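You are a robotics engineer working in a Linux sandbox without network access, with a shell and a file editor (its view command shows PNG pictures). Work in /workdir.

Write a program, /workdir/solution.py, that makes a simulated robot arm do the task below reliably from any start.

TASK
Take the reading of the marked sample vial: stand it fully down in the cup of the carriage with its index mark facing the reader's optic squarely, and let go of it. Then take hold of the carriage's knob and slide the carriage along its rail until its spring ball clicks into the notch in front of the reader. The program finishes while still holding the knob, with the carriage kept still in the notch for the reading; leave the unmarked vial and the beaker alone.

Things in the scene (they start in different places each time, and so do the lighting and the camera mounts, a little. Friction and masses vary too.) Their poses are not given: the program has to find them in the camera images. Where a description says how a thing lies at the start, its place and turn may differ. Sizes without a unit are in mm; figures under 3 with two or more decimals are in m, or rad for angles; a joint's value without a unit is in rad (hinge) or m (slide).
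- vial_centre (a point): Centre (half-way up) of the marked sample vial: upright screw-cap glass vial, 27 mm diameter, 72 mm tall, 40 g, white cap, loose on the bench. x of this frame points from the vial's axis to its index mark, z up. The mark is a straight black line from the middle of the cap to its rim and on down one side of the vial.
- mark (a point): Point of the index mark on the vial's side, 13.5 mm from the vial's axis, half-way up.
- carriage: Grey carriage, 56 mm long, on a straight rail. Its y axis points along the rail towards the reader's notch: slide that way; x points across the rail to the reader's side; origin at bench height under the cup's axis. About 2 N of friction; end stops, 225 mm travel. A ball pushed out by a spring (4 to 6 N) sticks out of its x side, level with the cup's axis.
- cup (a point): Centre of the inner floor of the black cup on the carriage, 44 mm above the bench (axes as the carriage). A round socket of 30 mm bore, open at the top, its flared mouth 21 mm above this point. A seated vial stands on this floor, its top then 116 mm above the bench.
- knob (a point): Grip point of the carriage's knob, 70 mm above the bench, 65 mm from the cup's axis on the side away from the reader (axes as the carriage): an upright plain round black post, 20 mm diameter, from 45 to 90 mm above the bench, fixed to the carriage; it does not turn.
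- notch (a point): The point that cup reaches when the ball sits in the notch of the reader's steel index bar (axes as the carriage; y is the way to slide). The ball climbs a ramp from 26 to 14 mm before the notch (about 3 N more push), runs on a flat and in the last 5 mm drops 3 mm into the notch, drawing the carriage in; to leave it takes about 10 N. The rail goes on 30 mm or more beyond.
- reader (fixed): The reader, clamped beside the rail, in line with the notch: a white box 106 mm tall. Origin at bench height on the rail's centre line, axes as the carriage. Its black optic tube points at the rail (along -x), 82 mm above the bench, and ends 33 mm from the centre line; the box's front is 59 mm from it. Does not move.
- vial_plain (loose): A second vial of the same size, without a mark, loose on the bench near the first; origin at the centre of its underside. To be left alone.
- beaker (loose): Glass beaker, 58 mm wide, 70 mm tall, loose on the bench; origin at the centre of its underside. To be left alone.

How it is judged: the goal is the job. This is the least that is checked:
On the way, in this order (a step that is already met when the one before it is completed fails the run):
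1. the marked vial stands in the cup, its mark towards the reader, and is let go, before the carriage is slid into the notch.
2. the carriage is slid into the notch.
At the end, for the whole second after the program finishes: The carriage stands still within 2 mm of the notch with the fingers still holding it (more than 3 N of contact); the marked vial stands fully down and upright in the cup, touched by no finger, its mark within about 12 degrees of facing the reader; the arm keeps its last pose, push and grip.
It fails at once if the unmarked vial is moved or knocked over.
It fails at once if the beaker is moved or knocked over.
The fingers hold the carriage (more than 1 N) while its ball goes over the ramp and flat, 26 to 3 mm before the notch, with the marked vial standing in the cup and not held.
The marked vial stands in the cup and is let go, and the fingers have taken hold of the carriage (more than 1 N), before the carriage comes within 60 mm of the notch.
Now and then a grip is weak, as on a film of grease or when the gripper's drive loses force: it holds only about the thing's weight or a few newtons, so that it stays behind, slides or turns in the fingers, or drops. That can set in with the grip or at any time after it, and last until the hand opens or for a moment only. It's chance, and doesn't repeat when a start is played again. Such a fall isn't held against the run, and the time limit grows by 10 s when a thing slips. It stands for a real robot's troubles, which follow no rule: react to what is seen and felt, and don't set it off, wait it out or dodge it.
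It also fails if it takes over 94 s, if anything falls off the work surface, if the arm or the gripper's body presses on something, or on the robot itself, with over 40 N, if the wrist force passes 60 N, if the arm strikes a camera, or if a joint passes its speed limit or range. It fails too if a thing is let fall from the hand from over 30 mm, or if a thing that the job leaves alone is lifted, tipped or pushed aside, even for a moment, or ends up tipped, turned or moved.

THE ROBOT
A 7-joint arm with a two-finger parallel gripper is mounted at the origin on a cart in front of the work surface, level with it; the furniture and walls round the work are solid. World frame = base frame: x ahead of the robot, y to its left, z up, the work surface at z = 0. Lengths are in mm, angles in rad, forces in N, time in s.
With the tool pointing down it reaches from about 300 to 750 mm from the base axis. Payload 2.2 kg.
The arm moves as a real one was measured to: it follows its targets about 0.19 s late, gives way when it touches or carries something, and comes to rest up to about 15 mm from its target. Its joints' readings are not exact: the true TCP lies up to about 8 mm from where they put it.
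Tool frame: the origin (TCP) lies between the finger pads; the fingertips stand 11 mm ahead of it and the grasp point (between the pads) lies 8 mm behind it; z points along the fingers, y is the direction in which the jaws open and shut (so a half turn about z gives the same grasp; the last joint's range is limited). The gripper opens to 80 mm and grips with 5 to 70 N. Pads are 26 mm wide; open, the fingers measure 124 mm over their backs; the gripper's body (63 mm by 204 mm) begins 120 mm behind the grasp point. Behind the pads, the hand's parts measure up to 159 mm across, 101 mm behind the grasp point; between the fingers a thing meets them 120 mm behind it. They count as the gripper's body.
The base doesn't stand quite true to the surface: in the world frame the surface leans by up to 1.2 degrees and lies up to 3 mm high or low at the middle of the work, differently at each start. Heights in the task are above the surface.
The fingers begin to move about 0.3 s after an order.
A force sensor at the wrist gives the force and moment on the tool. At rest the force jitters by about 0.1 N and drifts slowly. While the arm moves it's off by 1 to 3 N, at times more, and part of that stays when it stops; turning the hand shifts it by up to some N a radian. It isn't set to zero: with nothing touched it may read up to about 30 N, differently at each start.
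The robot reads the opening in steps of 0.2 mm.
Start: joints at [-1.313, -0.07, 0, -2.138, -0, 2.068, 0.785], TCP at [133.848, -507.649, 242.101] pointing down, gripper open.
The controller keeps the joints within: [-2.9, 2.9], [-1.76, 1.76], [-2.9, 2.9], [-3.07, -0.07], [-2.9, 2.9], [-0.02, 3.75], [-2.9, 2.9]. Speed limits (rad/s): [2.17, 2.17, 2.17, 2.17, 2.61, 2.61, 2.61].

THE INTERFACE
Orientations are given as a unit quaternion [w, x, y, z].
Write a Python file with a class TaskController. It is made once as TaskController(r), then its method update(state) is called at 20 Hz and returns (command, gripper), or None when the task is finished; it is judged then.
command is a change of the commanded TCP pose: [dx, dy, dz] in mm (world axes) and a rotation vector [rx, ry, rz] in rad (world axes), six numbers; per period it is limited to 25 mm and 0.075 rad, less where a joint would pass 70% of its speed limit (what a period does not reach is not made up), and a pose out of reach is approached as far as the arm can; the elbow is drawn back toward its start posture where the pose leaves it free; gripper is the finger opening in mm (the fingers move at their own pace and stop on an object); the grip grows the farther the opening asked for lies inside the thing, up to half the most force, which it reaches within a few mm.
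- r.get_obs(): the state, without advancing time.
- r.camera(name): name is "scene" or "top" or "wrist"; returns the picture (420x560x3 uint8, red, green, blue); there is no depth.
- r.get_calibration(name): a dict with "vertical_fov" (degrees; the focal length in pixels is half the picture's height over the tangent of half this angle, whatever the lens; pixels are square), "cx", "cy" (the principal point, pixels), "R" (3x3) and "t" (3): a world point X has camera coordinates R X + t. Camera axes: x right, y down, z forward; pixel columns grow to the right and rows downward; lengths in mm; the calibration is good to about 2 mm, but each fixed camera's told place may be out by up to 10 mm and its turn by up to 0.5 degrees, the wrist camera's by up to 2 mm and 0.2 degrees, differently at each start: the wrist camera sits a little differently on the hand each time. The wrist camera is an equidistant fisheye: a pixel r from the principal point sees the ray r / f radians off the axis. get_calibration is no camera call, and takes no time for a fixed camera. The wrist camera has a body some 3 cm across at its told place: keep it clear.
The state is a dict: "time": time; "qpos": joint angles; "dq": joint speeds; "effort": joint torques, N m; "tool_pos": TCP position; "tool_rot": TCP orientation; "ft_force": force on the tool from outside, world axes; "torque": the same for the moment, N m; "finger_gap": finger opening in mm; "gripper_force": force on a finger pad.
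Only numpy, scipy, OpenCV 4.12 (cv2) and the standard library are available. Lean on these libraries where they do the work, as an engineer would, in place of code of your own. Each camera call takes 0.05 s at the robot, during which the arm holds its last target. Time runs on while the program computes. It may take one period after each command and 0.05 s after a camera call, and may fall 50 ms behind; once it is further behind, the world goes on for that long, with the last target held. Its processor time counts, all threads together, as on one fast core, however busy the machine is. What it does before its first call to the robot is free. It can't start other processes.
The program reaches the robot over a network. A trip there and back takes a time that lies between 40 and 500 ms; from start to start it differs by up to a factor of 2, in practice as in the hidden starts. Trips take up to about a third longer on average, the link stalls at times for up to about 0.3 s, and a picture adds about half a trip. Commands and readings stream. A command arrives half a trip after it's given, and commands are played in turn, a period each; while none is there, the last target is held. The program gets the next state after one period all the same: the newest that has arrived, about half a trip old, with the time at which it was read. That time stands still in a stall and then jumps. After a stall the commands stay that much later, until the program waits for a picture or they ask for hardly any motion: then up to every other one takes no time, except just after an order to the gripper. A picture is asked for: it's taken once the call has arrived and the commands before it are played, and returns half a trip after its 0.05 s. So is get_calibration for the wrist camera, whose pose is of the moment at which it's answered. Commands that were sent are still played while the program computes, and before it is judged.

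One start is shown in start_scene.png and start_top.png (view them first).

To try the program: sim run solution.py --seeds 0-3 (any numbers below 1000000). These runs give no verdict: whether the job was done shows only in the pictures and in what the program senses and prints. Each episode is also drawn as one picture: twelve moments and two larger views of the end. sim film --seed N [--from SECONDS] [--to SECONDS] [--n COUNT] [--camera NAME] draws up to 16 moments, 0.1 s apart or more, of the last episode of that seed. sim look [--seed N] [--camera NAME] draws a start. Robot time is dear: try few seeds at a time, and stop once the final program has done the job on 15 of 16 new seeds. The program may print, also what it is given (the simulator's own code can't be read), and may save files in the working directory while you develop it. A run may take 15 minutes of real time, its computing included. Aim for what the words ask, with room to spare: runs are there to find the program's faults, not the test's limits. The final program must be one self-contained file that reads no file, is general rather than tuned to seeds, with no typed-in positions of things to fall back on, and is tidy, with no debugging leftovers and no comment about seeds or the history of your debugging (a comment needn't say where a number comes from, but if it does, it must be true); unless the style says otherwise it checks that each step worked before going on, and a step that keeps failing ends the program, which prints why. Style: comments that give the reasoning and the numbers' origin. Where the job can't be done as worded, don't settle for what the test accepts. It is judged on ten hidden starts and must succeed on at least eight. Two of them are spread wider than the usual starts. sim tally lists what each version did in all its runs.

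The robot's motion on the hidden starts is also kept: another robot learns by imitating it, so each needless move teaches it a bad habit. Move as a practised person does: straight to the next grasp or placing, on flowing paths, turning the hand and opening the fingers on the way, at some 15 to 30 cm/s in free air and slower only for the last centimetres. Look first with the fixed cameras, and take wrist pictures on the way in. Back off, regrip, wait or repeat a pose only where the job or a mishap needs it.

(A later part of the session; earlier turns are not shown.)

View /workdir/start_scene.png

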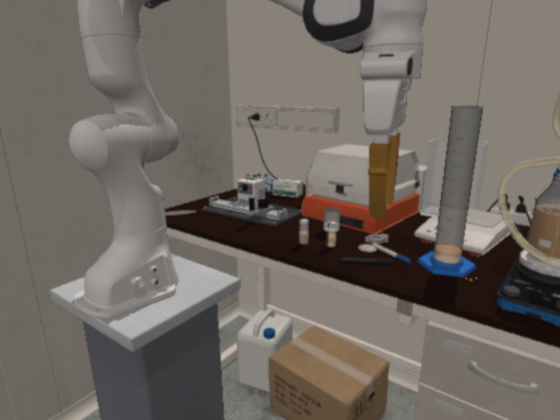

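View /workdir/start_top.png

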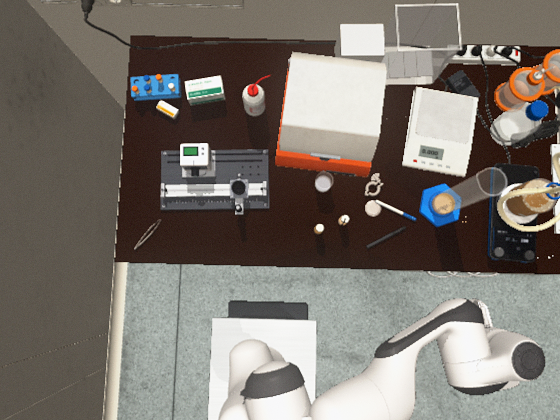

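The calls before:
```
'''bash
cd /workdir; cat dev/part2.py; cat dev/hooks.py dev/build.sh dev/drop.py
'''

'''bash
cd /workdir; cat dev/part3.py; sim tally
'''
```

```text


# ---------------------------------------------------------------------------- moving

PERIOD = 0.05
SPEED, TURN_RATE, RAMP = 250.0, 1.25, 0.5  # free air; the interface allows 1.5 rad/s
PICTURE_AGE = 0.1  # found by comparing pictures taken while moving and at rest
DOWN = Rotation.from_euler("x", np.pi)

# The links (a, d, alpha in modified Denavit-Hartenberg form), which reproduce the reported TCP.
LINKS = ((0, 333, 0), (0, 0, -90), (0, 316, 90), (82.5, 0, 90), (-82.5, 384, -90), (0, 0, 90), (88, 0, 90))
TO_FLANGE, TO_TCP = 107.0, 301.3  # from the last joint
TOOL_TWIST = Rotation.from_euler("z", -np.pi / 4).as_matrix()
JOINT_LOW = np.array([-2.9, -1.76, -2.9, -3.07, -2.9, -0.02, -2.9])
JOINT_SPEED = np.array([2.17] * 4 + [2.61] * 3)
JOINT_HIGH = np.array([2.9, 1.76, 2.9, -0.07, 2.9, 3.75, 2.9])
# The arm acts as a soft spring, in its joints and at its flange, against dry friction: that is
# why it stops short. These figures (SI units) reproduce logged motions to about 1 mm. Joints 1,
# 3 and 5 are left to the feedback, as the elbow's own drift sets the way they turn.
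JOINT_SPRING = np.array([40.0, 30.0, 50.0, 25.0, 35.0, 25.0, 10.0])
FLANGE_SPRING = np.array([400.0, 400.0, 400.0, 15.0, 15.0, 15.0])
JOINT_DAMPER = np.array([5.0, 7.4, 5.0, 5.0, 3.0, 2.3, 1.0])
FLANGE_DAMPER = np.array([37.0, 37.0, 37.0, 2.0, 2.0, 2.0])
FRICTION = np.array([0.0, 1.05, 0.0, 1.07, 0.0, 0.59, 0.38])
STEADY_TORQUE = np.array([0.0, -1.08, 0.0, 0.28, 0.0, 0.12, 0.0])
TO_MM = np.array([1000.0, 1000.0, 1000.0, 1.0, 1.0, 1.0])


def links(joints):
    """(joint axes, joint origins, the tool's rotation matrix)."""
    turns = Rotation.from_euler("XZ", np.c_[np.radians([link[2] for link in LINKS]), joints]).as_matrix()
    frame, origin, axes, origins = np.eye(3), np.zeros(3), [], []
    for (a, d, _), turn in zip(LINKS, turns):
        origin = origin + a * frame[:, 0]
        frame = frame @ turn
        origin = origin + d * frame[:, 2]
        axes.append(frame[:, 2])
        origins.append(origin)
    return np.array(axes), np.array(origins), frame @ TOOL_TWIST


def jacobians(joints):
    """Jacobians at the TCP and at the flange, in m and rad."""
    axes, origins, _ = links(joints)
    return [np.hstack([np.cross(axes, origins[6] + length * axes[6] - origins) / 1000, axes]).T
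            for length in (TO_TCP, TO_FLANGE)]


def joints_for(pose, joints):
    """The joints that reach `pose` from those of a pose nearby, the elbow drawn back as the controller does."""
    for _ in range(3):
        axes, origins, tool = links(joints)
        error = np.r_[pose[:3] - origins[6] - TO_TCP * axes[6],
                      Rotation.from_matrix(turn_of(pose).as_matrix() @ tool.T).as_rotvec()] / TO_MM
        jacobian, elbow = jacobians(joints)[0], -0.3 * joints * np.eye(7)[2]
        joints = joints + elbow + np.linalg.pinv(jacobian, 1e-2) @ (error - jacobian @ elbow)
    return joints


def turn_of(pose):
    """A pose is (x, y, z, yaw, pitch); with both angles zero the tool points down."""
    return Rotation.from_euler("ZY", pose[3:]) * DOWN


def pose_at(position, yaw, pitch=0.0):
    return np.r_[position, yaw, pitch]


class Arm:
    """Smooth motion as a sum of overlapping strokes, with the joints' friction made up for."""

    def __init__(self, robot):
        self.robot = robot
        self.state = robot.get_obs()
        self.opening = 80.0
        self.tip = np.zeros(3)  # the point of the tool frame whose place the feedback minds
        self.free = np.ones(3)  # 0 for a direction in which the hand is in contact
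        self.wish = pose_at(self.position, self.turn.as_euler("ZYX")[0])
        self.goal, self.strokes, self.behind = self.wish.copy(), [], False
        self.trim, self.lean, self.push = np.zeros(3), np.zeros(7), np.zeros(6)
        self.aimed = self.sent = (self.position, self.turn)
        self.trail = deque([self.state], 12)

        self.lens = robot.get_calibration("wrist")
        trip = np.clip(robot.get_obs()["time"] - self.state["time"], 0.04, 0.5)
        tool = self.turn.as_matrix()
        self.mount_turn = self.lens["R"] @ tool
        self.mount_place = tool.T @ (-self.lens["R"].T @ self.lens["t"] - self.position)
        # The readings follow after one trip and 0.11 s, then with two lags of 0.066 s (from a log).
        self.delay = round((trip + 0.11) / PERIOD)
        self.history = deque([np.r_[self.position, self.trim]] * (self.delay + 4), self.delay + 4)
        self.lagged = [self.history[0].copy(), self.history[0].copy()]

    @property
    def position(self):
        return np.array(self.state["tool_pos"], float)

    @property
    def turn(self):
        return Rotation.from_quat(self.state["tool_rot"], scalar_first=True)

    @property
    def force(self):
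        return np.mean([state["ft_force"] for state in list(self.trail)[-3:]], axis=0)

    @property
    def gap(self):
        return self.state["finger_gap"]

    @property
    def firm(self):
        return self.state["gripper_force"] > 15  # a sound grip reads 35 N

    @property
    def time_left(self):
        return max((len(shares) for _, shares in self.strokes), default=0) * PERIOD

    def sense(self, state):
        self.state = state
        if state["time"] > self.trail[-1]["time"]:  # a stalled link repeats its last state
            self.trail.append(state)

    def steady(self, key, seconds, tolerance):
        """Whether a reading has kept within `tolerance` over the last `seconds` of the robot's time."""
        times = np.array([state["time"] for state in self.trail])
        first = np.searchsorted(times, times[-1] - seconds + 0.02) - 1
        return first >= 0 and np.max(np.ptp([state[key] for state in self.trail][first:], axis=0)) < tolerance

    def tip_error(self, position):
        """How far the tip is from where a TCP at `position`, turned as wished, would put it."""
        return self.position - position + self.turn.apply(self.tip) - turn_of(self.wish).apply(self.tip)

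    def follow_model(self):
        """Advance by one period the wish and the trim that the readings should show by now."""
        self.history.append(np.r_[self.wish[:3], self.trim])
        self.lagged[0] += 0.43 * (self.history[-1 - self.delay] - self.lagged[0])
        self.lagged[1] += 0.43 * (self.lagged[0] - self.lagged[1])

    def command(self):
        """The next change of the commanded pose."""
        if not self.behind:
            for change, shares in self.strokes:
                self.wish = self.wish + change * shares.popleft()
        self.strokes = [stroke for stroke in self.strokes if stroke[1]]

        # Feedback. The link's delay varies, so it acts only on axes that have been slow of late.
        expected, trim_shown = np.split(self.lagged[1], 2)
        past = np.array(self.history)[:, :3]
        unrest = (np.ptp(past, axis=0) + abs(expected - past[0])) / 3.0
        error = self.tip_error(expected)
        self.trim += 0.15 * self.free / (1 + unrest ** 2) * (trim_shown - error - self.trim)
        self.trim = np.clip(self.trim, -20, 20)
        position, turn = self.wish[:3] + self.trim, turn_of(self.wish)

        # Feed-forward: lead each joint by as much as its friction will hold it back (85 %, so that
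        # the lead by itself moves nothing), and give all joints the same 0.14 s of viscous lag,
        # so that a straight move stays straight.
        at_tcp, at_flange = jacobians(self.state["qpos"])
        step = np.r_[position - self.aimed[0], (turn * self.aimed[1].inv()).as_rotvec()] / TO_MM
        inverse = np.linalg.pinv(at_tcp, 1e-2)
        step = inverse @ step
        self.lean = np.clip(self.lean + step / 0.0015, -1, 1)
        spring = at_flange.T @ (FLANGE_SPRING[:, None] * at_flange) + np.diag(JOINT_SPRING)
        damper = at_flange.T @ (FLANGE_DAMPER[:, None] * at_flange) + np.diag(JOINT_DAMPER)
        drag = (damper - 0.14 * spring) @ step / PERIOD
        lead = at_tcp @ np.linalg.solve(spring, 0.85 * FRICTION * self.lean + STEADY_TORQUE + drag) * TO_MM
        self.push += 0.6 * (lead - self.push)
        self.aimed = (position, turn)

        change = np.r_[position + self.push[:3] - self.sent[0],
                       (Rotation.from_rotvec(self.push[3:]) * turn * self.sent[1].inv()).as_rotvec()]
        # What the robot cuts off a command is lost, so keep inside its limits and catch up later.
        excess = max(np.linalg.norm(change[:3]) / 24, np.linalg.norm(change[3:]) / 0.072,
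                     np.max(abs(inverse @ (change / TO_MM)) / (0.62 * JOINT_SPEED * PERIOD)))
        change /= max(excess, 1.0)
        self.behind = excess > 2.2
        self.sent = (self.sent[0] + change[:3], Rotation.from_rotvec(change[3:]) * self.sent[1])
        self.follow_model()
        return change

    def stroke(self, goal, speed=SPEED, ramp=RAMP):
        """Start a move to `goal` on top of those under way."""
        change = goal - self.goal
        cruise = max(np.linalg.norm(change[:3]) / speed, np.linalg.norm(change[3:]) / TURN_RATE)
        ramp = min(ramp, max(np.sqrt(cruise * ramp), 0.15))
        times = (np.arange(int(np.ceil((max(cruise, ramp) + ramp) / PERIOD))) + 0.5) * PERIOD
        rate = np.sin(np.clip(np.minimum(times, len(times) * PERIOD - times) / ramp, 0, 1) * np.pi / 2) ** 2
        self.strokes.append((change, deque(rate / rate.sum())))
        self.goal = np.array(goal, float)

    def nudge(self, shift):
        self.wish = self.wish + np.r_[shift, 0, 0]
        self.goal = self.goal + np.r_[shift, 0, 0]

    def halt(self):
        self.strokes, self.goal = [], self.wish.copy()

    def picture(self, name):
        before = self.state
        image = self.robot.camera(name)
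        self.sense(self.robot.get_obs())
        for _ in range(round((self.state["time"] - before["time"]) / PERIOD)):
            self.follow_model()
        if name != "wrist":
            fixed = self.robot.get_calibration(name)
            return View(image, fixed, fixed["R"], -fixed["R"].T @ fixed["t"], False)
        # The picture is older than the state that comes with it; the joints are taken back to then.
        span = max(self.state["time"] - before["time"], PICTURE_AGE)
        joints = CubicHermiteSpline([-span, 0], [before["qpos"], self.state["qpos"]], [before["dq"], self.state["dq"]])
        back = TO_MM * (jacobians(self.state["qpos"])[0] @ (joints(-PICTURE_AGE) - joints(0)))
        tcp, tool = self.position + back[:3], (Rotation.from_rotvec(back[3:]) * self.turn).as_matrix()
        view = View(image, self.lens, self.mount_turn @ tool.T, tcp + tool @ self.mount_place, True)
        view.tcp, view.tool = tcp, tool
        return view


# The hand and wrist as balls in the tool frame (x, y, z, radius): fingers, body, camera, last link.
HAND = np.array([(0, side * y, z, r) for side in (-1, 1) for y, z, r in ((34, -2, 12), (40, -55, 20), (68, -150, 40))]
                + [(0, 0, -150, 40), (75, 0, -175, 25), (0, 0, -235, 52), (0, 0, -320, 65)], float)
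HAND_BODY = np.r_[HAND[:, 2] < -100, True]


def path_risk(room, joints, poses):
    """(risk, joints at the end) of going through `poses`: mm of overlap with things, or the like for joint limits."""
    risk = 0.0
    for start, end in zip(poses, poses[1:]):
        count = 1 + int(max(np.linalg.norm((end - start)[:3]) / 120, np.linalg.norm((end - start)[3:]) / 0.45))
        for pose in np.linspace(start, end, count + 1)[1:]:
            joints = joints_for(pose, joints)
            wrist = links(joints)[1][4]
            centres = np.vstack([pose[:3] + turn_of(pose).apply(HAND[:, :3]), wrist])
            radii = np.r_[HAND[:, 3], 70.0]
            margin = np.minimum(joints - JOINT_LOW, JOINT_HIGH - joints).min()
            risk = max(risk, room.overlap(centres, radii), max(300 * (0.15 - margin), 50 * (0.4 - margin)),
                       (radii + 10 - centres[:, 2])[HAND_BODY].max(),               # the bench
                       (radii + 120 - np.hypot(centres[:, 0], centres[:, 1])).max())  # the robot's own base
    return risk, joints

import pickle, time as _time
np.set_printoptions(precision=2, suppress=True, linewidth=200, legacy='1.25')
_L = dict(pics=[], log=[]); _T = [0]
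def log(*a):
    print('%.2f' % _T[0], *[round(float(x), 2) if isinstance(x, (float, np.floating)) else x for x in a])
_pic = Arm.picture
def _p(self, name):
    v = _pic(self, name); _T[0] = self.state['time']
    _L['pics'].append(dict(name=name, im=v.image.astype('u1'), R=v.rotation, C=v.position, f=v.focal, pp=v.principal, st=self.state, tcp=getattr(v, "tcp", None), tool=getattr(v, "tool", None))); return v
Arm.picture = _p
_up = TaskController.update
def _u(self, st):
    _T[0] = st['time']; r = None
    try:
        r = _up(self, st)
    except Exception:
        import traceback; print(traceback.format_exc())
    a = self.arm; _L['log'].append((st, a.wish.copy(), np.r_[a.sent[0], (a.sent[1] * DOWN.inv()).as_euler("ZYX")], a.trim.copy(), a.opening))
    if r is None:
        fn = '/workdir/dev/logs/%d.pkl' % (int(_time.time() * 1000) % 10**8); pickle.dump(_L, open(fn, 'wb')); print('LOG', fn, 'delay', a.delay)
    return r
TaskController.update = _u
cat dev/part1.py dev/part2.py dev/part3.py dev/hooks.py > dev/run.py

# dev only: let the vial go once, part-way across
_up2 = TaskController.update
_D = dict(n=0, frac=None)
def _u2(self, st):
    r = _up2(self, st)
    if r is None: return r
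    if _D['frac'] is None: _D['frac'] = FRAC if FRAC else 0.05 + (self.rig.travel * 7.31 % 1) * 0.8; print('drop at', _D['frac'])
    if hasattr(self, 'taken_from') and _D['n'] < 8 and (st['gripper_force'] > 15 or _D['n']):
        a = self.taken_from[0]; f = np.linalg.norm((self.arm.wish[:3] - a)[:2]) / np.linalg.norm((self.rig.cup - a)[:2])
        if f > _D['frac'] or _D['n']:
            _D['n'] += 1; return r[0], 31.0
    return r
TaskController.update = _u2
```

```text


# ---------------------------------------------------------------------------- the job

VIAL_GRIP = 46.0    # TCP above the vial's foot: pads on the glass, tips 14 above the cup's mouth when seated
KNOB_GRIP = 68.0    # TCP above the bench: tips 12 above the knob's lower end
HOVER = 116.0       # TCP above the bench for the look at the vial: tips 33 above the caps
CARRY = 110.0       # the carried vial's foot above the bench: 20 above the knob
OPEN, SHUT = 52.0, 10.0  # 12 clear on each side of the vial; far enough inside vial and knob for full grip
TRIES = 4


class Mishap(Exception):
    """The vial is not where it should be; `remedy` is the generator that gets it into the cup."""

    def __init__(self, what, remedy):
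        super().__init__(what)
        self.remedy = remedy


def last_joint(position, yaw):
    """The last joint's angle with the tool pointing down, as it follows from the start pose."""
    return np.pi / 4 + np.arctan2(position[1], position[0]) - yaw


class TaskController:
    """The job is a generator that yields once for each control period."""

    def __init__(self, robot):
        self.arm = Arm(robot)
        self.script = self.job()

    def update(self, state):
        self.arm.sense(state)
        try:
            next(self.script)
        except StopIteration:
            return None
        except Failure as failure:
            print(f"Gave up at {state['time']:.1f} s: {failure}")
            return None
        return self.arm.command(), self.arm.opening

    def until(self, done, timeout, check=None):
        """Let the motion run until `done()`; returns whether that came about in time."""
        for _ in range(round(timeout / PERIOD)):
            if check:
                check()
            if done():
                return True
            yield
        return done()

    def wait(self, seconds, check=None):
        yield from self.until(lambda: False, seconds, check)

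    def move(self, goal, speed=SPEED, check=None):
        self.arm.stroke(goal, speed)
        yield from self.until(lambda: self.arm.time_left == 0, 30, check)

    def rise_and_move(self, goal, clear, check=None):
        """Go straight up, and curve over to `goal` as the TCP passes the height `clear`."""
        arm = self.arm
        arm.stroke(np.r_[arm.goal[:2], max(goal[2], arm.goal[2]), arm.goal[3:]], ramp=0.4)
        yield from self.until(lambda: arm.wish[2] > clear, 3, check)
        arm.free[:] = 1
        yield from self.move(goal, check=check)

    def descend(self, goal, speed, check=None):
        """Come down on `goal` from above; returns as the move runs out, once the tip is over it.

        The sideways part goes first, so that the joints all turn the way of the descent at its end.
        Height feedback would turn them back again, which shifts the hand sideways by some mm.
        """
        arm = self.arm
        arm.free[2] = 0
        arm.stroke(np.r_[goal[:2], arm.goal[2], goal[3:]], 120, 0.25)
        yield from self.until(lambda: arm.time_left < 0.33, 3, check)
        arm.stroke(goal, speed, 0.4)
        yield from self.until(lambda: arm.time_left < 0.23, 3, check)
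        yield from self.until(lambda: np.hypot(*arm.tip_error(goal[:3])[:2]) < 2.5, 1.5, check)

    def look(self, settle=0.15, check=None):
        """A wrist picture, once the lagging arm is slow enough for its pose to be well known."""
        yield from self.wait(settle, check)
        return self.arm.picture("wrist")

    def grip(self, width):
        """Close the fingers; returns whether they came to rest on something of that width."""
        arm = self.arm
        arm.opening = SHUT
        yield from self.until(lambda: arm.gap < width + 20, 2.5)
        arm.free[:] = 0
        yield from self.until(lambda: arm.gap < width + 3 and arm.steady("finger_gap", 0.05, 1.0), 2)
        log('grip', arm.gap, arm.state['gripper_force'], arm.tip_error(arm.goal[:3]))
        return width - 8 < arm.gap < width + 3  # the pads give by 3 to 4

    def release(self, width):
        arm = self.arm
        arm.opening = OPEN
        if not (yield from self.until(lambda: arm.gap > width + 6, 3)):
            raise Failure("the fingers do not open")
        arm.tip = np.zeros(3)

    def job(self):
        self.start_pose = self.arm.goal.copy()
        self.top = self.first_top = self.arm.picture("top")
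        self.rig = find_rig(self.top)
        self.shift = np.zeros(3)  # from the top camera's frame to the one the joints report
        self.cup = None           # the cup's foot, once the wrist camera has seen it
        self.way = self.rig.travel  # from the carriage to the notch
        log('rig', np.degrees(self.rig.angle), self.rig.cup, self.rig.travel)
        loading = self.fetch(find_vials(self.top, self.rig))
        for _ in range(TRIES + 2):
            try:
                yield from loading
                knob = yield from self.go_to_knob()
                return (yield from self.slide(knob))
            except Mishap as mishap:
                print(f"At {self.arm.state['time']:.1f} s: {mishap}.")
                loading = mishap.remedy
        raise Failure("the vial keeps going astray")

    # ------------------------------------------------------------------------ the vial

    def choose_yaw(self, foot, mark):
        """The hand's yaw at the vial that leaves room for the hand and takes the least time turning."""
        arm, rig, room = self.arm, self.rig, Surroundings(self.top, self.rig, [foot])
        approach = np.linalg.norm(foot[:2] - arm.goal[:2]) / SPEED
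        transfer = np.linalg.norm(foot - rig.cup) / SPEED
        options = []
        for yaw in np.radians(np.arange(-180, 240, 5)):
            crowding = room.crowding(foot, yaw)
            for turn in wrap(rig.angle - mark) + np.array([-2, 0, 2]) * np.pi:
                # 0.35 rad inside the joint's range: the top camera reads the mark only roughly.
                if max(abs(last_joint(foot, yaw)), abs(last_joint(rig.cup, yaw + turn))) < 2.55:
                    turning = np.array([yaw - arm.goal[3], turn, yaw + turn - rig.angle])
                    times = abs(turning) / TURN_RATE
                    cost = np.maximum(times, [approach, transfer, 0.5]).sum() + 0.3 * times.sum()
                    options.append((cost + 2 * crowding, yaw, turn, crowding))
        log('yaw', np.degrees(min(options)[1:3]), min(options)[3])
        return min(options)[1:3]

    def fetch(self, vials):
        """Go to the marked one of the vials that the top camera has seen, and load it."""
        arm = self.arm
        for rough_foot, rough_angle in vials:
            yaw, turn = self.choose_yaw(rough_foot, rough_angle)
            arm.opening = OPEN
            expected = rough_foot + self.shift
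            yield from self.move(pose_at(expected + HOVER * UP, yaw))
            view = yield from self.look(0.05)
            for foot in find_standing(view, expected):
                foot, axis, share = fit_outline(view, foot, VIAL_RINGS, True, 3.0, 1.0)
                mark = read_mark(view, foot + VIAL_HEIGHT * (axis - UP))
                log('vial', foot, foot - expected, share, mark, wrap(rough_angle))
                if share > 0.5 and mark is not None:
                    if not self.shift.any():
                        self.shift = foot - rough_foot
                    if abs(wrap(mark - rough_angle)) > 0.3:
                        yaw, turn = self.choose_yaw(rough_foot, mark)
                    return (yield from self.load(foot, mark, yaw, turn, VIAL_RINGS))
        raise Mishap("no marked vial stands where it was expected", self.search())

    def load(self, foot, mark, yaw, turn, rings):
        """Take the standing vial with the hand at `yaw` and stand it in the cup, turned by about `turn`."""
        arm = self.arm
        self.taken_from, self.place_yaw, self.angle = (foot, mark), yaw + turn, self.rig.angle
        yield from self.descend(pose_at(foot + VIAL_GRIP * UP, yaw), 130)
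        held = yield from self.take(foot, mark, rings)
        cup = self.rig.cup + self.shift if self.cup is None else self.cup
        # The way across begins once the fingertips are above the other vial's cap.
        yield from self.rise_and_move(self.viewpoint(held, cup), foot[2] + VIAL_GRIP + 50, self.check_lift)
        yield from self.seat(held, cup)

    def take(self, foot, mark, rings):
        """Grip the vial between the fingers; returns how it lies in the hand."""
        arm = self.arm
        for _ in range(TRIES):
            if not (yield from self.grip(2 * VIAL_RADIUS)):
                raise Mishap("the fingers closed on nothing", self.after_slip())
            view = arm.picture("wrist")
            if arm.firm:
                break
            print("The grip on the vial is weak; taking it afresh.")
            yield from self.release(2 * VIAL_RADIUS)
            arm.free[:2] = 1
        else:
            raise Failure("the grip on the vial stays weak")
        jaws = view.tool[:, 1]
        centred = foot - jaws * ((foot - view.tcp) @ jaws)  # closing jaws push it to their middle
        foot, axis, share = fit_outline(view, centred, rings, True, 4.0, 1.5 if len(rings) > 1 else 0.01)
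        if share < 0.5:
            foot, axis = centred, UP
        seen = read_mark(view, foot + VIAL_HEIGHT * (axis - UP))
        held = Held(*np.array([foot - view.tcp, axis, heading(mark if seen is None else seen)]) @ view.tool)
        log('held', foot - centred, share, seen, held.foot)
        arm.tip = held.foot
        return held

    def check_hold(self):
        if self.arm.gap < 2 * VIAL_RADIUS - 10:
            raise Mishap("the vial slipped out of the fingers", self.after_slip())

    def check_lift(self):
        self.check_hold()
        if not self.arm.firm and np.hypot(*(self.arm.wish[:3] - self.taken_from[0])[:2]) < 25:
            raise Mishap("the grip gave way while lifting", self.put_back())

    def holding_at(self, held, foot):
        """The pose that holds the vial upright with its foot at `foot` and its mark towards the reader."""
        x, y, _ = DOWN.apply(held.mark)
        yaw = self.place_yaw + wrap(self.angle - np.arctan2(y, x) - self.place_yaw)
        pitch = -np.arcsin(held.axis[0])
        return pose_at(foot - turn_of(pose_at(foot, yaw, pitch)).apply(held.foot), yaw, pitch)

    def viewpoint(self, held, cup):
        """Over the cup and 12 behind it, from where the vial hides little of it."""
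        pose = self.holding_at(held, cup + CARRY * UP)
        return pose - np.r_[12 * heading(pose[3]), 0, 0]

    def seat(self, held, cup):
        """Measure the cup and the vial in one picture, stand the vial in the cup, and let go."""
        arm = self.arm
        for _ in range(TRIES):
            view = yield from self.look(0.2, self.check_hold)
            self.check_hold()
            held = track_held(view, held)
            arm.tip = held.foot
            seen = find_cup(view, cup, view.tcp + view.tool @ held.foot)
            if seen is None:
                print("The cup is hard to make out; looking from farther back.")
                yield from self.move(arm.goal + np.r_[8 * UP - 12 * heading(arm.goal[3]), 0, 0], check=self.check_hold)
                continue
            log('cup', seen, seen - cup, np.degrees(rail_angle(view, seen, self.rig.angle) - self.rig.angle))
            self.cup = cup = seen
            self.angle = rail_angle(view, cup, self.rig.angle)
            if (yield from self.lower(held)):
                return (yield from self.release(2 * VIAL_RADIUS))
            print("The vial stopped short of the cup's floor; lifting it to look again.")
            goal = self.viewpoint(held, cup)
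            yield from self.rise_and_move(goal, goal[2] - 20, self.check_hold)
        raise Failure("the vial could not be brought down into the cup")

    def lower(self, held):
        """Lower the vial until something bears it; returns whether that is the cup's floor."""
        arm = self.arm

        def height():
            return (arm.position + arm.turn.apply(held.foot) - self.cup)[2]
        yield from self.descend(self.holding_at(held, self.cup + (CUP_MOUTH + 9) * UP), 70, self.check_hold)
        # Aimed 8 below the floor, the soft arm presses on it with some 4 N.
        arm.stroke(self.holding_at(held, self.cup + (CUP_FLOOR - 8) * UP), 35, 0.3)
        yield from self.until(lambda: height() < CUP_MOUTH + 6, 2.5, self.check_hold)
        unloaded = arm.force
        peak = np.zeros(3); first = [1]

        def borne():
            load = arm.force - unloaded
            peak[:] = np.where((abs(load) > abs(peak)) & (height() > CUP_FLOOR + 5), load, peak)
            if height() < CUP_MOUTH - 2 and first: first.pop(); log('mouth', arm.tip_error(arm.goal[:3]))
            if height() < CUP_MOUTH - 2 or load[2] > 2:
                arm.free[:] = 0
            if height() > CUP_FLOOR + 5 and load[2] > 2:
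                # On the flare: go the way it pushes, at 3 mm/s for each newton.
                arm.nudge(np.clip(at_height(load, 0), -4, 4) * 3 * PERIOD)
            return height() < CUP_FLOOR + 5 and load[2] > 1.5 and arm.steady("tool_pos", 0.1, 1.2)
        felt = yield from self.until(borne, arm.time_left + 1.5, self.check_hold)
        log('floor', felt, height() - CUP_FLOOR, arm.force - unloaded, 'peak', peak, arm.tip_error(arm.goal[:3]))
        # Take the pressure off, or the arm would spring down as the fingers open.
        arm.halt()
        arm.stroke(np.r_[arm.goal[:2], arm.position[2] - 2, arm.goal[3:]], 60)
        return height() < CUP_FLOOR + 6

    # ------------------------------------------------------------------------ mishaps

    def put_back(self):
        """A vial that hangs in a weak grip is stood back where it was, not carried on."""
        arm = self.arm
        foot, _ = self.taken_from
        arm.halt()
        yield from self.until(lambda: arm.steady("tool_pos", 0.2, 3.0) and arm.position[2] > arm.goal[2] - 10, 1.5)
        if arm.gap > 2 * VIAL_RADIUS - 10:
            unloaded = arm.force
            arm.stroke(np.r_[foot + VIAL_GRIP * UP, arm.goal[3:]], 60)
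            yield from self.until(lambda: (arm.force - unloaded)[2] > 8 or arm.gap < 2 * VIAL_RADIUS - 10,
                                  arm.time_left + 0.5)
        yield from self.after_slip()

    def after_slip(self):
        """Look for the vial first where the hand lost it: at its old place, or in the cup."""
        arm = self.arm
        foot, mark = self.taken_from
        lost_at = arm.position
        arm.halt()
        arm.stroke(np.r_[arm.goal[:2], max(arm.goal[2], lost_at[2]), arm.goal[3], 0.0])
        yield from self.release(2 * VIAL_RADIUS)
        if self.cup is not None and np.hypot(*(lost_at - self.cup)[:2]) < 25:
            return
        arm.free[:] = 1
        yield from self.move(np.r_[arm.goal[:2], max(arm.goal[2], foot[2] + HOVER), arm.goal[3:]])
        if np.hypot(*(lost_at - foot)[:2]) < 25:
            yield from self.fetch([(foot - self.shift, mark)])
        else:
            yield from self.search()

    def search(self):
        """Clear the top camera's view and look for the vial: in the cup, lying, or standing."""
        arm = self.arm
        arm.halt()
        yield from self.release(2 * VIAL_RADIUS)
        yield from self.rise_and_move(self.start_pose, HOVER + 40)
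        yield from self.wait(0.4)
        self.top = arm.picture("top")
        if whiteness(self.top.plan(self.rig.cup + (CUP_FLOOR + VIAL_HEIGHT) * UP, 6, 2.0)[1]).mean() > 110:
            self.cup = self.rig.cup + self.shift if self.cup is None else self.cup
            return
        fallen = find_fallen(self.top, self.first_top)
        log('fallen', fallen)
        if fallen:
            yield from self.stand_up(*fallen)
            return
        vials = [vial for vial in find_vials(self.top, self.rig) if rough_mark(self.top, vial[0])[1] > 0.12]
        if not vials:
            raise Failure("the marked vial is nowhere to be seen")
        yield from self.fetch(vials)

    def plan_standing_up(self, centre, angle):
        """Poses for taking the lying vial and for standing it on a clear spot.

        The hand comes slanted from the cap's side and swings through a quarter turn about the jaws'
        axis, so that it ends slanted the other way. The slant, the camera's side, the spot and the
        direction there are chosen for room and reach.
        """
        arm = self.arm
        room = Surroundings(self.top, self.rig, [centre + k * heading(angle) for k in (0, -24, 24)])
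        lift = np.r_[130 * UP, 0, 0]
        grasps = []
        for side, slant in itertools.product((-1, 1), np.radians([45, 35, 25, 17])):
            yaw = angle + (np.pi if side < 0 else 0)
            yaw = wrap(yaw - last_joint(centre, 0)) + last_joint(centre, 0)  # the turn nearest the joint's middle
            grasp = pose_at(centre + 8 * heading(angle) + 19 * UP, yaw, side * slant)
            grasps.append((*path_risk(room, arm.state["qpos"], [arm.goal, grasp + lift, grasp]), grasp))
        spots = sorted(room.clear_spots(), key=lambda spot: np.linalg.norm(spot - centre))[:8:3]
        plans = []
        for risk, joints, grasp in sorted(grasps, key=lambda g: g[0])[:3]:
            for spot, turn in itertools.product(spots, np.radians([0, 45, -45, 90, -90, 135, -135])):
                stand = pose_at(spot + (VIAL_HEIGHT / 2 + 8) * UP, grasp[3] + turn, grasp[4] - np.sign(grasp[4]) * np.pi / 2)
                plans.append((risk + path_risk(room, joints, [grasp, grasp + lift, stand + lift, stand])[0], grasp, stand))
                if plans[-1][0] < risk + 1:
                    break
            if min(plan[0] for plan in plans) < 1:
                break
        log('plans', len(plans), [round(g[0]) for g in grasps], min(plans, key=lambda plan: plan[0]) if plans else None)
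        if not plans or min(plan[0] for plan in plans) > 40:
            raise Failure("there is no room to stand the fallen vial up")
        return min(plans, key=lambda plan: plan[0])[1:]

    def touch_down(self, goal):
        """Come down on `goal` and go on, slowly, until the bench is felt."""
        arm = self.arm
        yield from self.descend(goal + np.r_[14 * UP, 0, 0], 100)
        yield from self.wait(0.4)
        unloaded = arm.force
        arm.stroke(goal - np.r_[18 * UP, 0, 0], 18, 0.2)
        felt = yield from self.until(lambda: (arm.force - unloaded)[2] > 2.5, arm.time_left + 0.6)
        log('touch', felt, arm.position - goal[:3])
        arm.halt()
        yield from self.move(np.r_[arm.goal[:2], arm.position[2] + 1, arm.goal[3:]], 40)

    def stand_up(self, centre, angle):
        """Pick up the lying vial, stand it on the bench, and fetch it from there."""
        arm = self.arm
        grasp, stand = self.plan_standing_up(centre, angle)
        shift, lift = np.r_[self.shift, 0, 0], np.r_[130 * UP, 0, 0]
        behind = np.r_[40 * heading(angle), 0, 0]  # from here the fingers do not hide the vial
        yield from self.move(grasp + shift + 0.7 * lift + behind)
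        view = yield from self.look(0.3)
        seen, seen_angle = fit_fallen(view, centre + self.shift, angle)
        log('lying', seen - centre - self.shift, np.degrees(seen_angle - angle))
        yield from self.touch_down(grasp + np.r_[seen - centre, seen_angle - angle, 0])

        def check():
            if arm.gap < 2 * VIAL_RADIUS - 10:
                raise Mishap("the fallen vial slipped out of the fingers", self.search())
        for _ in range(TRIES):
            yield from self.grip(2 * VIAL_RADIUS)
            yield from self.wait(0.2, check)
            if arm.firm:
                break
            yield from self.release(2 * VIAL_RADIUS)
        yield from self.rise_and_move(stand + shift + lift, 110, check)
        yield from self.touch_down(stand + shift)
        check()
        yield from self.release(2 * VIAL_RADIUS + 8)
        arm.free[:] = 1
        yield from self.move(arm.goal + np.r_[0.7 * lift[:3] - 20 * turn_of(stand).apply(UP), 0, 0], 150)
        yield from self.fetch([(at_height(stand, 0), self.rig.angle + arm.goal[3])])

    # ------------------------------------------------------------------------ the carriage

    def look_at_carriage(self, view, guess):
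        """Update the cup and the way to the notch; returns (knob's foot, vial's foot, mark's error or None)."""
        cup = find_cup(view, guess, guess + CUP_FLOOR * UP)
        if cup is None:
            print("The cup is hard to make out; going by where it was expected.")
            cup = guess
        self.cup, self.angle = cup, rail_angle(view, cup, self.rig.angle)
        way = way_to_tube(view, cup, self.angle, self.way)
        log('way', way, self.way)
        self.tube_seen = way is not None and abs(way - self.way) < 15
        self.way = way if self.tube_seen else self.way
        foot, _, share = fit_outline(view, cup + CUP_FLOOR * UP, CAP_RINGS, True, 1.0)
        mark = read_mark(view, foot) if share > 0.25 else None
        log('carriage', cup - guess, np.degrees(self.angle - self.rig.angle), foot - cup, share, None if mark is None else np.degrees(wrap(mark - self.angle)))
        return cup - KNOB_OFFSET * heading(self.angle), foot, None if mark is None else wrap(mark - self.angle)

    def go_to_knob(self):
        """Arc over to the knob and check the vial from there; returns the knob's foot."""
        clear = CUP_FLOOR + VIAL_HEIGHT + FINGERTIP + 8
        hover = self.cup - KNOB_OFFSET * heading(self.rig.angle) + clear * UP
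        yield from self.rise_and_move(pose_at(hover, self.rig.angle), hover[2] - 15)
        view = yield from self.look()
        knob, foot, mark = self.look_at_carriage(view, self.cup)
        if mark is None:
            raise Mishap("the vial is not in the cup", self.search())
        # The bore leaves a seated vial 1.5 of play, and the click may turn it by another 4 degrees.
        if np.hypot(*(foot - self.cup)[:2]) > 4.5 or abs(mark) > np.radians(6.5):
            raise Mishap("the vial does not stand right in the cup", self.reseat(foot, mark))
        return knob

    def reseat(self, foot, mark):
        yaw = self.rig.angle + mark / 2
        yield from self.move(pose_at(at_height(foot, self.arm.goal[2]), yaw))
        yield from self.load(foot, self.angle + mark, yaw, -mark, CAP_RINGS)

    def along_rail(self, place):
        """The hand's goal moved along the rail to the coordinate `place`."""
        y = heading(self.rig.angle + np.pi / 2)
        return self.arm.goal + np.r_[(place - self.arm.goal[:3] @ y) * y, 0, 0]

    def slide(self, knob):
        """Take the knob with the jaws along the rail, so that a pad pushes it, and slide it into the notch."""
        arm = self.arm
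        x, y = heading(self.rig.angle), heading(self.rig.angle + np.pi / 2)
        yield from self.descend(pose_at(knob + KNOB_GRIP * UP, arm.goal[3]), 130)
        for _ in range(TRIES + 2):
            if arm.opening != SHUT and not (yield from self.grip(KNOB_WIDTH)):
                raise Failure("the fingers closed beside the knob")
            start = arm.position @ y
            u = arm.force
            if arm.firm:
                yield from self.push(y)
            log('load', (arm.force - u) @ x, (arm.force - u) @ y, (arm.force - u)[2], arm.gap, arm.state['gripper_force'])
            view = arm.picture("wrist")
            lag = max(arm.gap - KNOB_WIDTH, 0) / 2  # jaws that were forced open leave the knob behind the TCP
            self.way -= view.tcp @ y - lag - start
            knob, _, mark = self.look_at_carriage(view, at_height(view.tcp, knob[2]) + KNOB_OFFSET * x - lag * y)
            if not arm.firm:
                print("The grip on the knob is weak; taking it afresh.")
                yield from self.let_go_of_knob(knob @ y, lag)
            elif self.tube_seen and abs(self.way) < 1.4:
                if mark is None or abs(mark) > np.radians(10.5):
                    raise Mishap("the vial has turned in the cup", self.release(KNOB_WIDTH + 10))
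                print(f"In the notch ({self.way:+.1f} mm), mark {np.degrees(mark):+.1f} degrees from the reader.")
                return
        raise Failure("the carriage is not seen to settle in the notch")

    def let_go_of_knob(self, place, lag):
        """Open the fingers with the hand centred on the knob, but never with the ball on the ramp or the flat."""
        if 3 < self.way < 30:
            back = 38 - self.way
            yield from self.move(self.along_rail(place - back - lag - 4), 80)
            yield from self.wait(0.5)
            place, self.way = place - back, self.way + back
        self.arm.stroke(self.along_rail(place), 80)
        yield from self.release(KNOB_WIDTH + 10)
        yield from self.until(lambda: self.arm.time_left == 0, 2)

    def push(self, y):
        """Slide the carriage to the notch and wait until it stands; stops early if the grip gives way."""
        arm = self.arm
        # The soft arm (about 0.5 N/mm) is aimed 7 past the notch: enough to carry the ball over the
        # flat and hold it against the notch's far side, at a third of the 10 N that would leave it.
        end = arm.position @ y + self.way + (7 if self.way > -1.4 else -7)
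        if self.way > 40:
            arm.stroke(self.along_rail(end - 30), 170)
            yield from self.until(lambda: arm.time_left < 0.4 or not arm.firm, 5)
        if arm.firm:
            arm.stroke(self.along_rail(end), 35, 0.3)
            yield from self.until(lambda: arm.time_left == 0 or not arm.firm, 5)
        arm.halt()
        yield from self.wait(arm.delay * PERIOD + 0.15)
        yield from self.until(lambda: arm.steady("tool_pos", 0.2, 0.4), 2)
version 1, dev/probe0.py: 1 runs, on seeds 0; peak wrist force 0 N, highest fall 0 mm, largest shift of a thing to be left alone 0 mm
version 2, dev/probe1.py: 1 runs, on seeds 0; peak wrist force 1 N, highest fall 0 mm, largest shift of a thing to be left alone 0 mm
version 3, dev/run.py: 1 runs, on seeds 0; peak wrist force 10 N, highest fall 53 mm, largest shift of a thing to be left alone 0 mm
version 4, dev/run.py: 1 runs, on seeds 1; peak wrist force 6 N, highest fall 0 mm, largest shift of a thing to be left alone 0 mm
version 5, dev/run.py: 6 runs, on seeds 2-7; peak wrist force 10 N, highest fall 0 mm, largest shift of a thing to be left alone 0 mm
version 6, dev/run.py: 8 runs, on seeds 8-15; peak wrist force 10 N, highest fall 0 mm, largest shift of a thing to be left alone 0 mm
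version 7, dev/run_drop.py: 4 runs, on seeds 16-19; peak wrist force 3 N, highest fall 94 mm, largest shift of a thing to be left alone 0 mm
version 8, dev/run_drop.py: 4 runs, on seeds 16-19; peak wrist force 23 N, highest fall 79 mm, largest shift of a thing to be left alone 0 mm
The program as it stands hasn't run.
```

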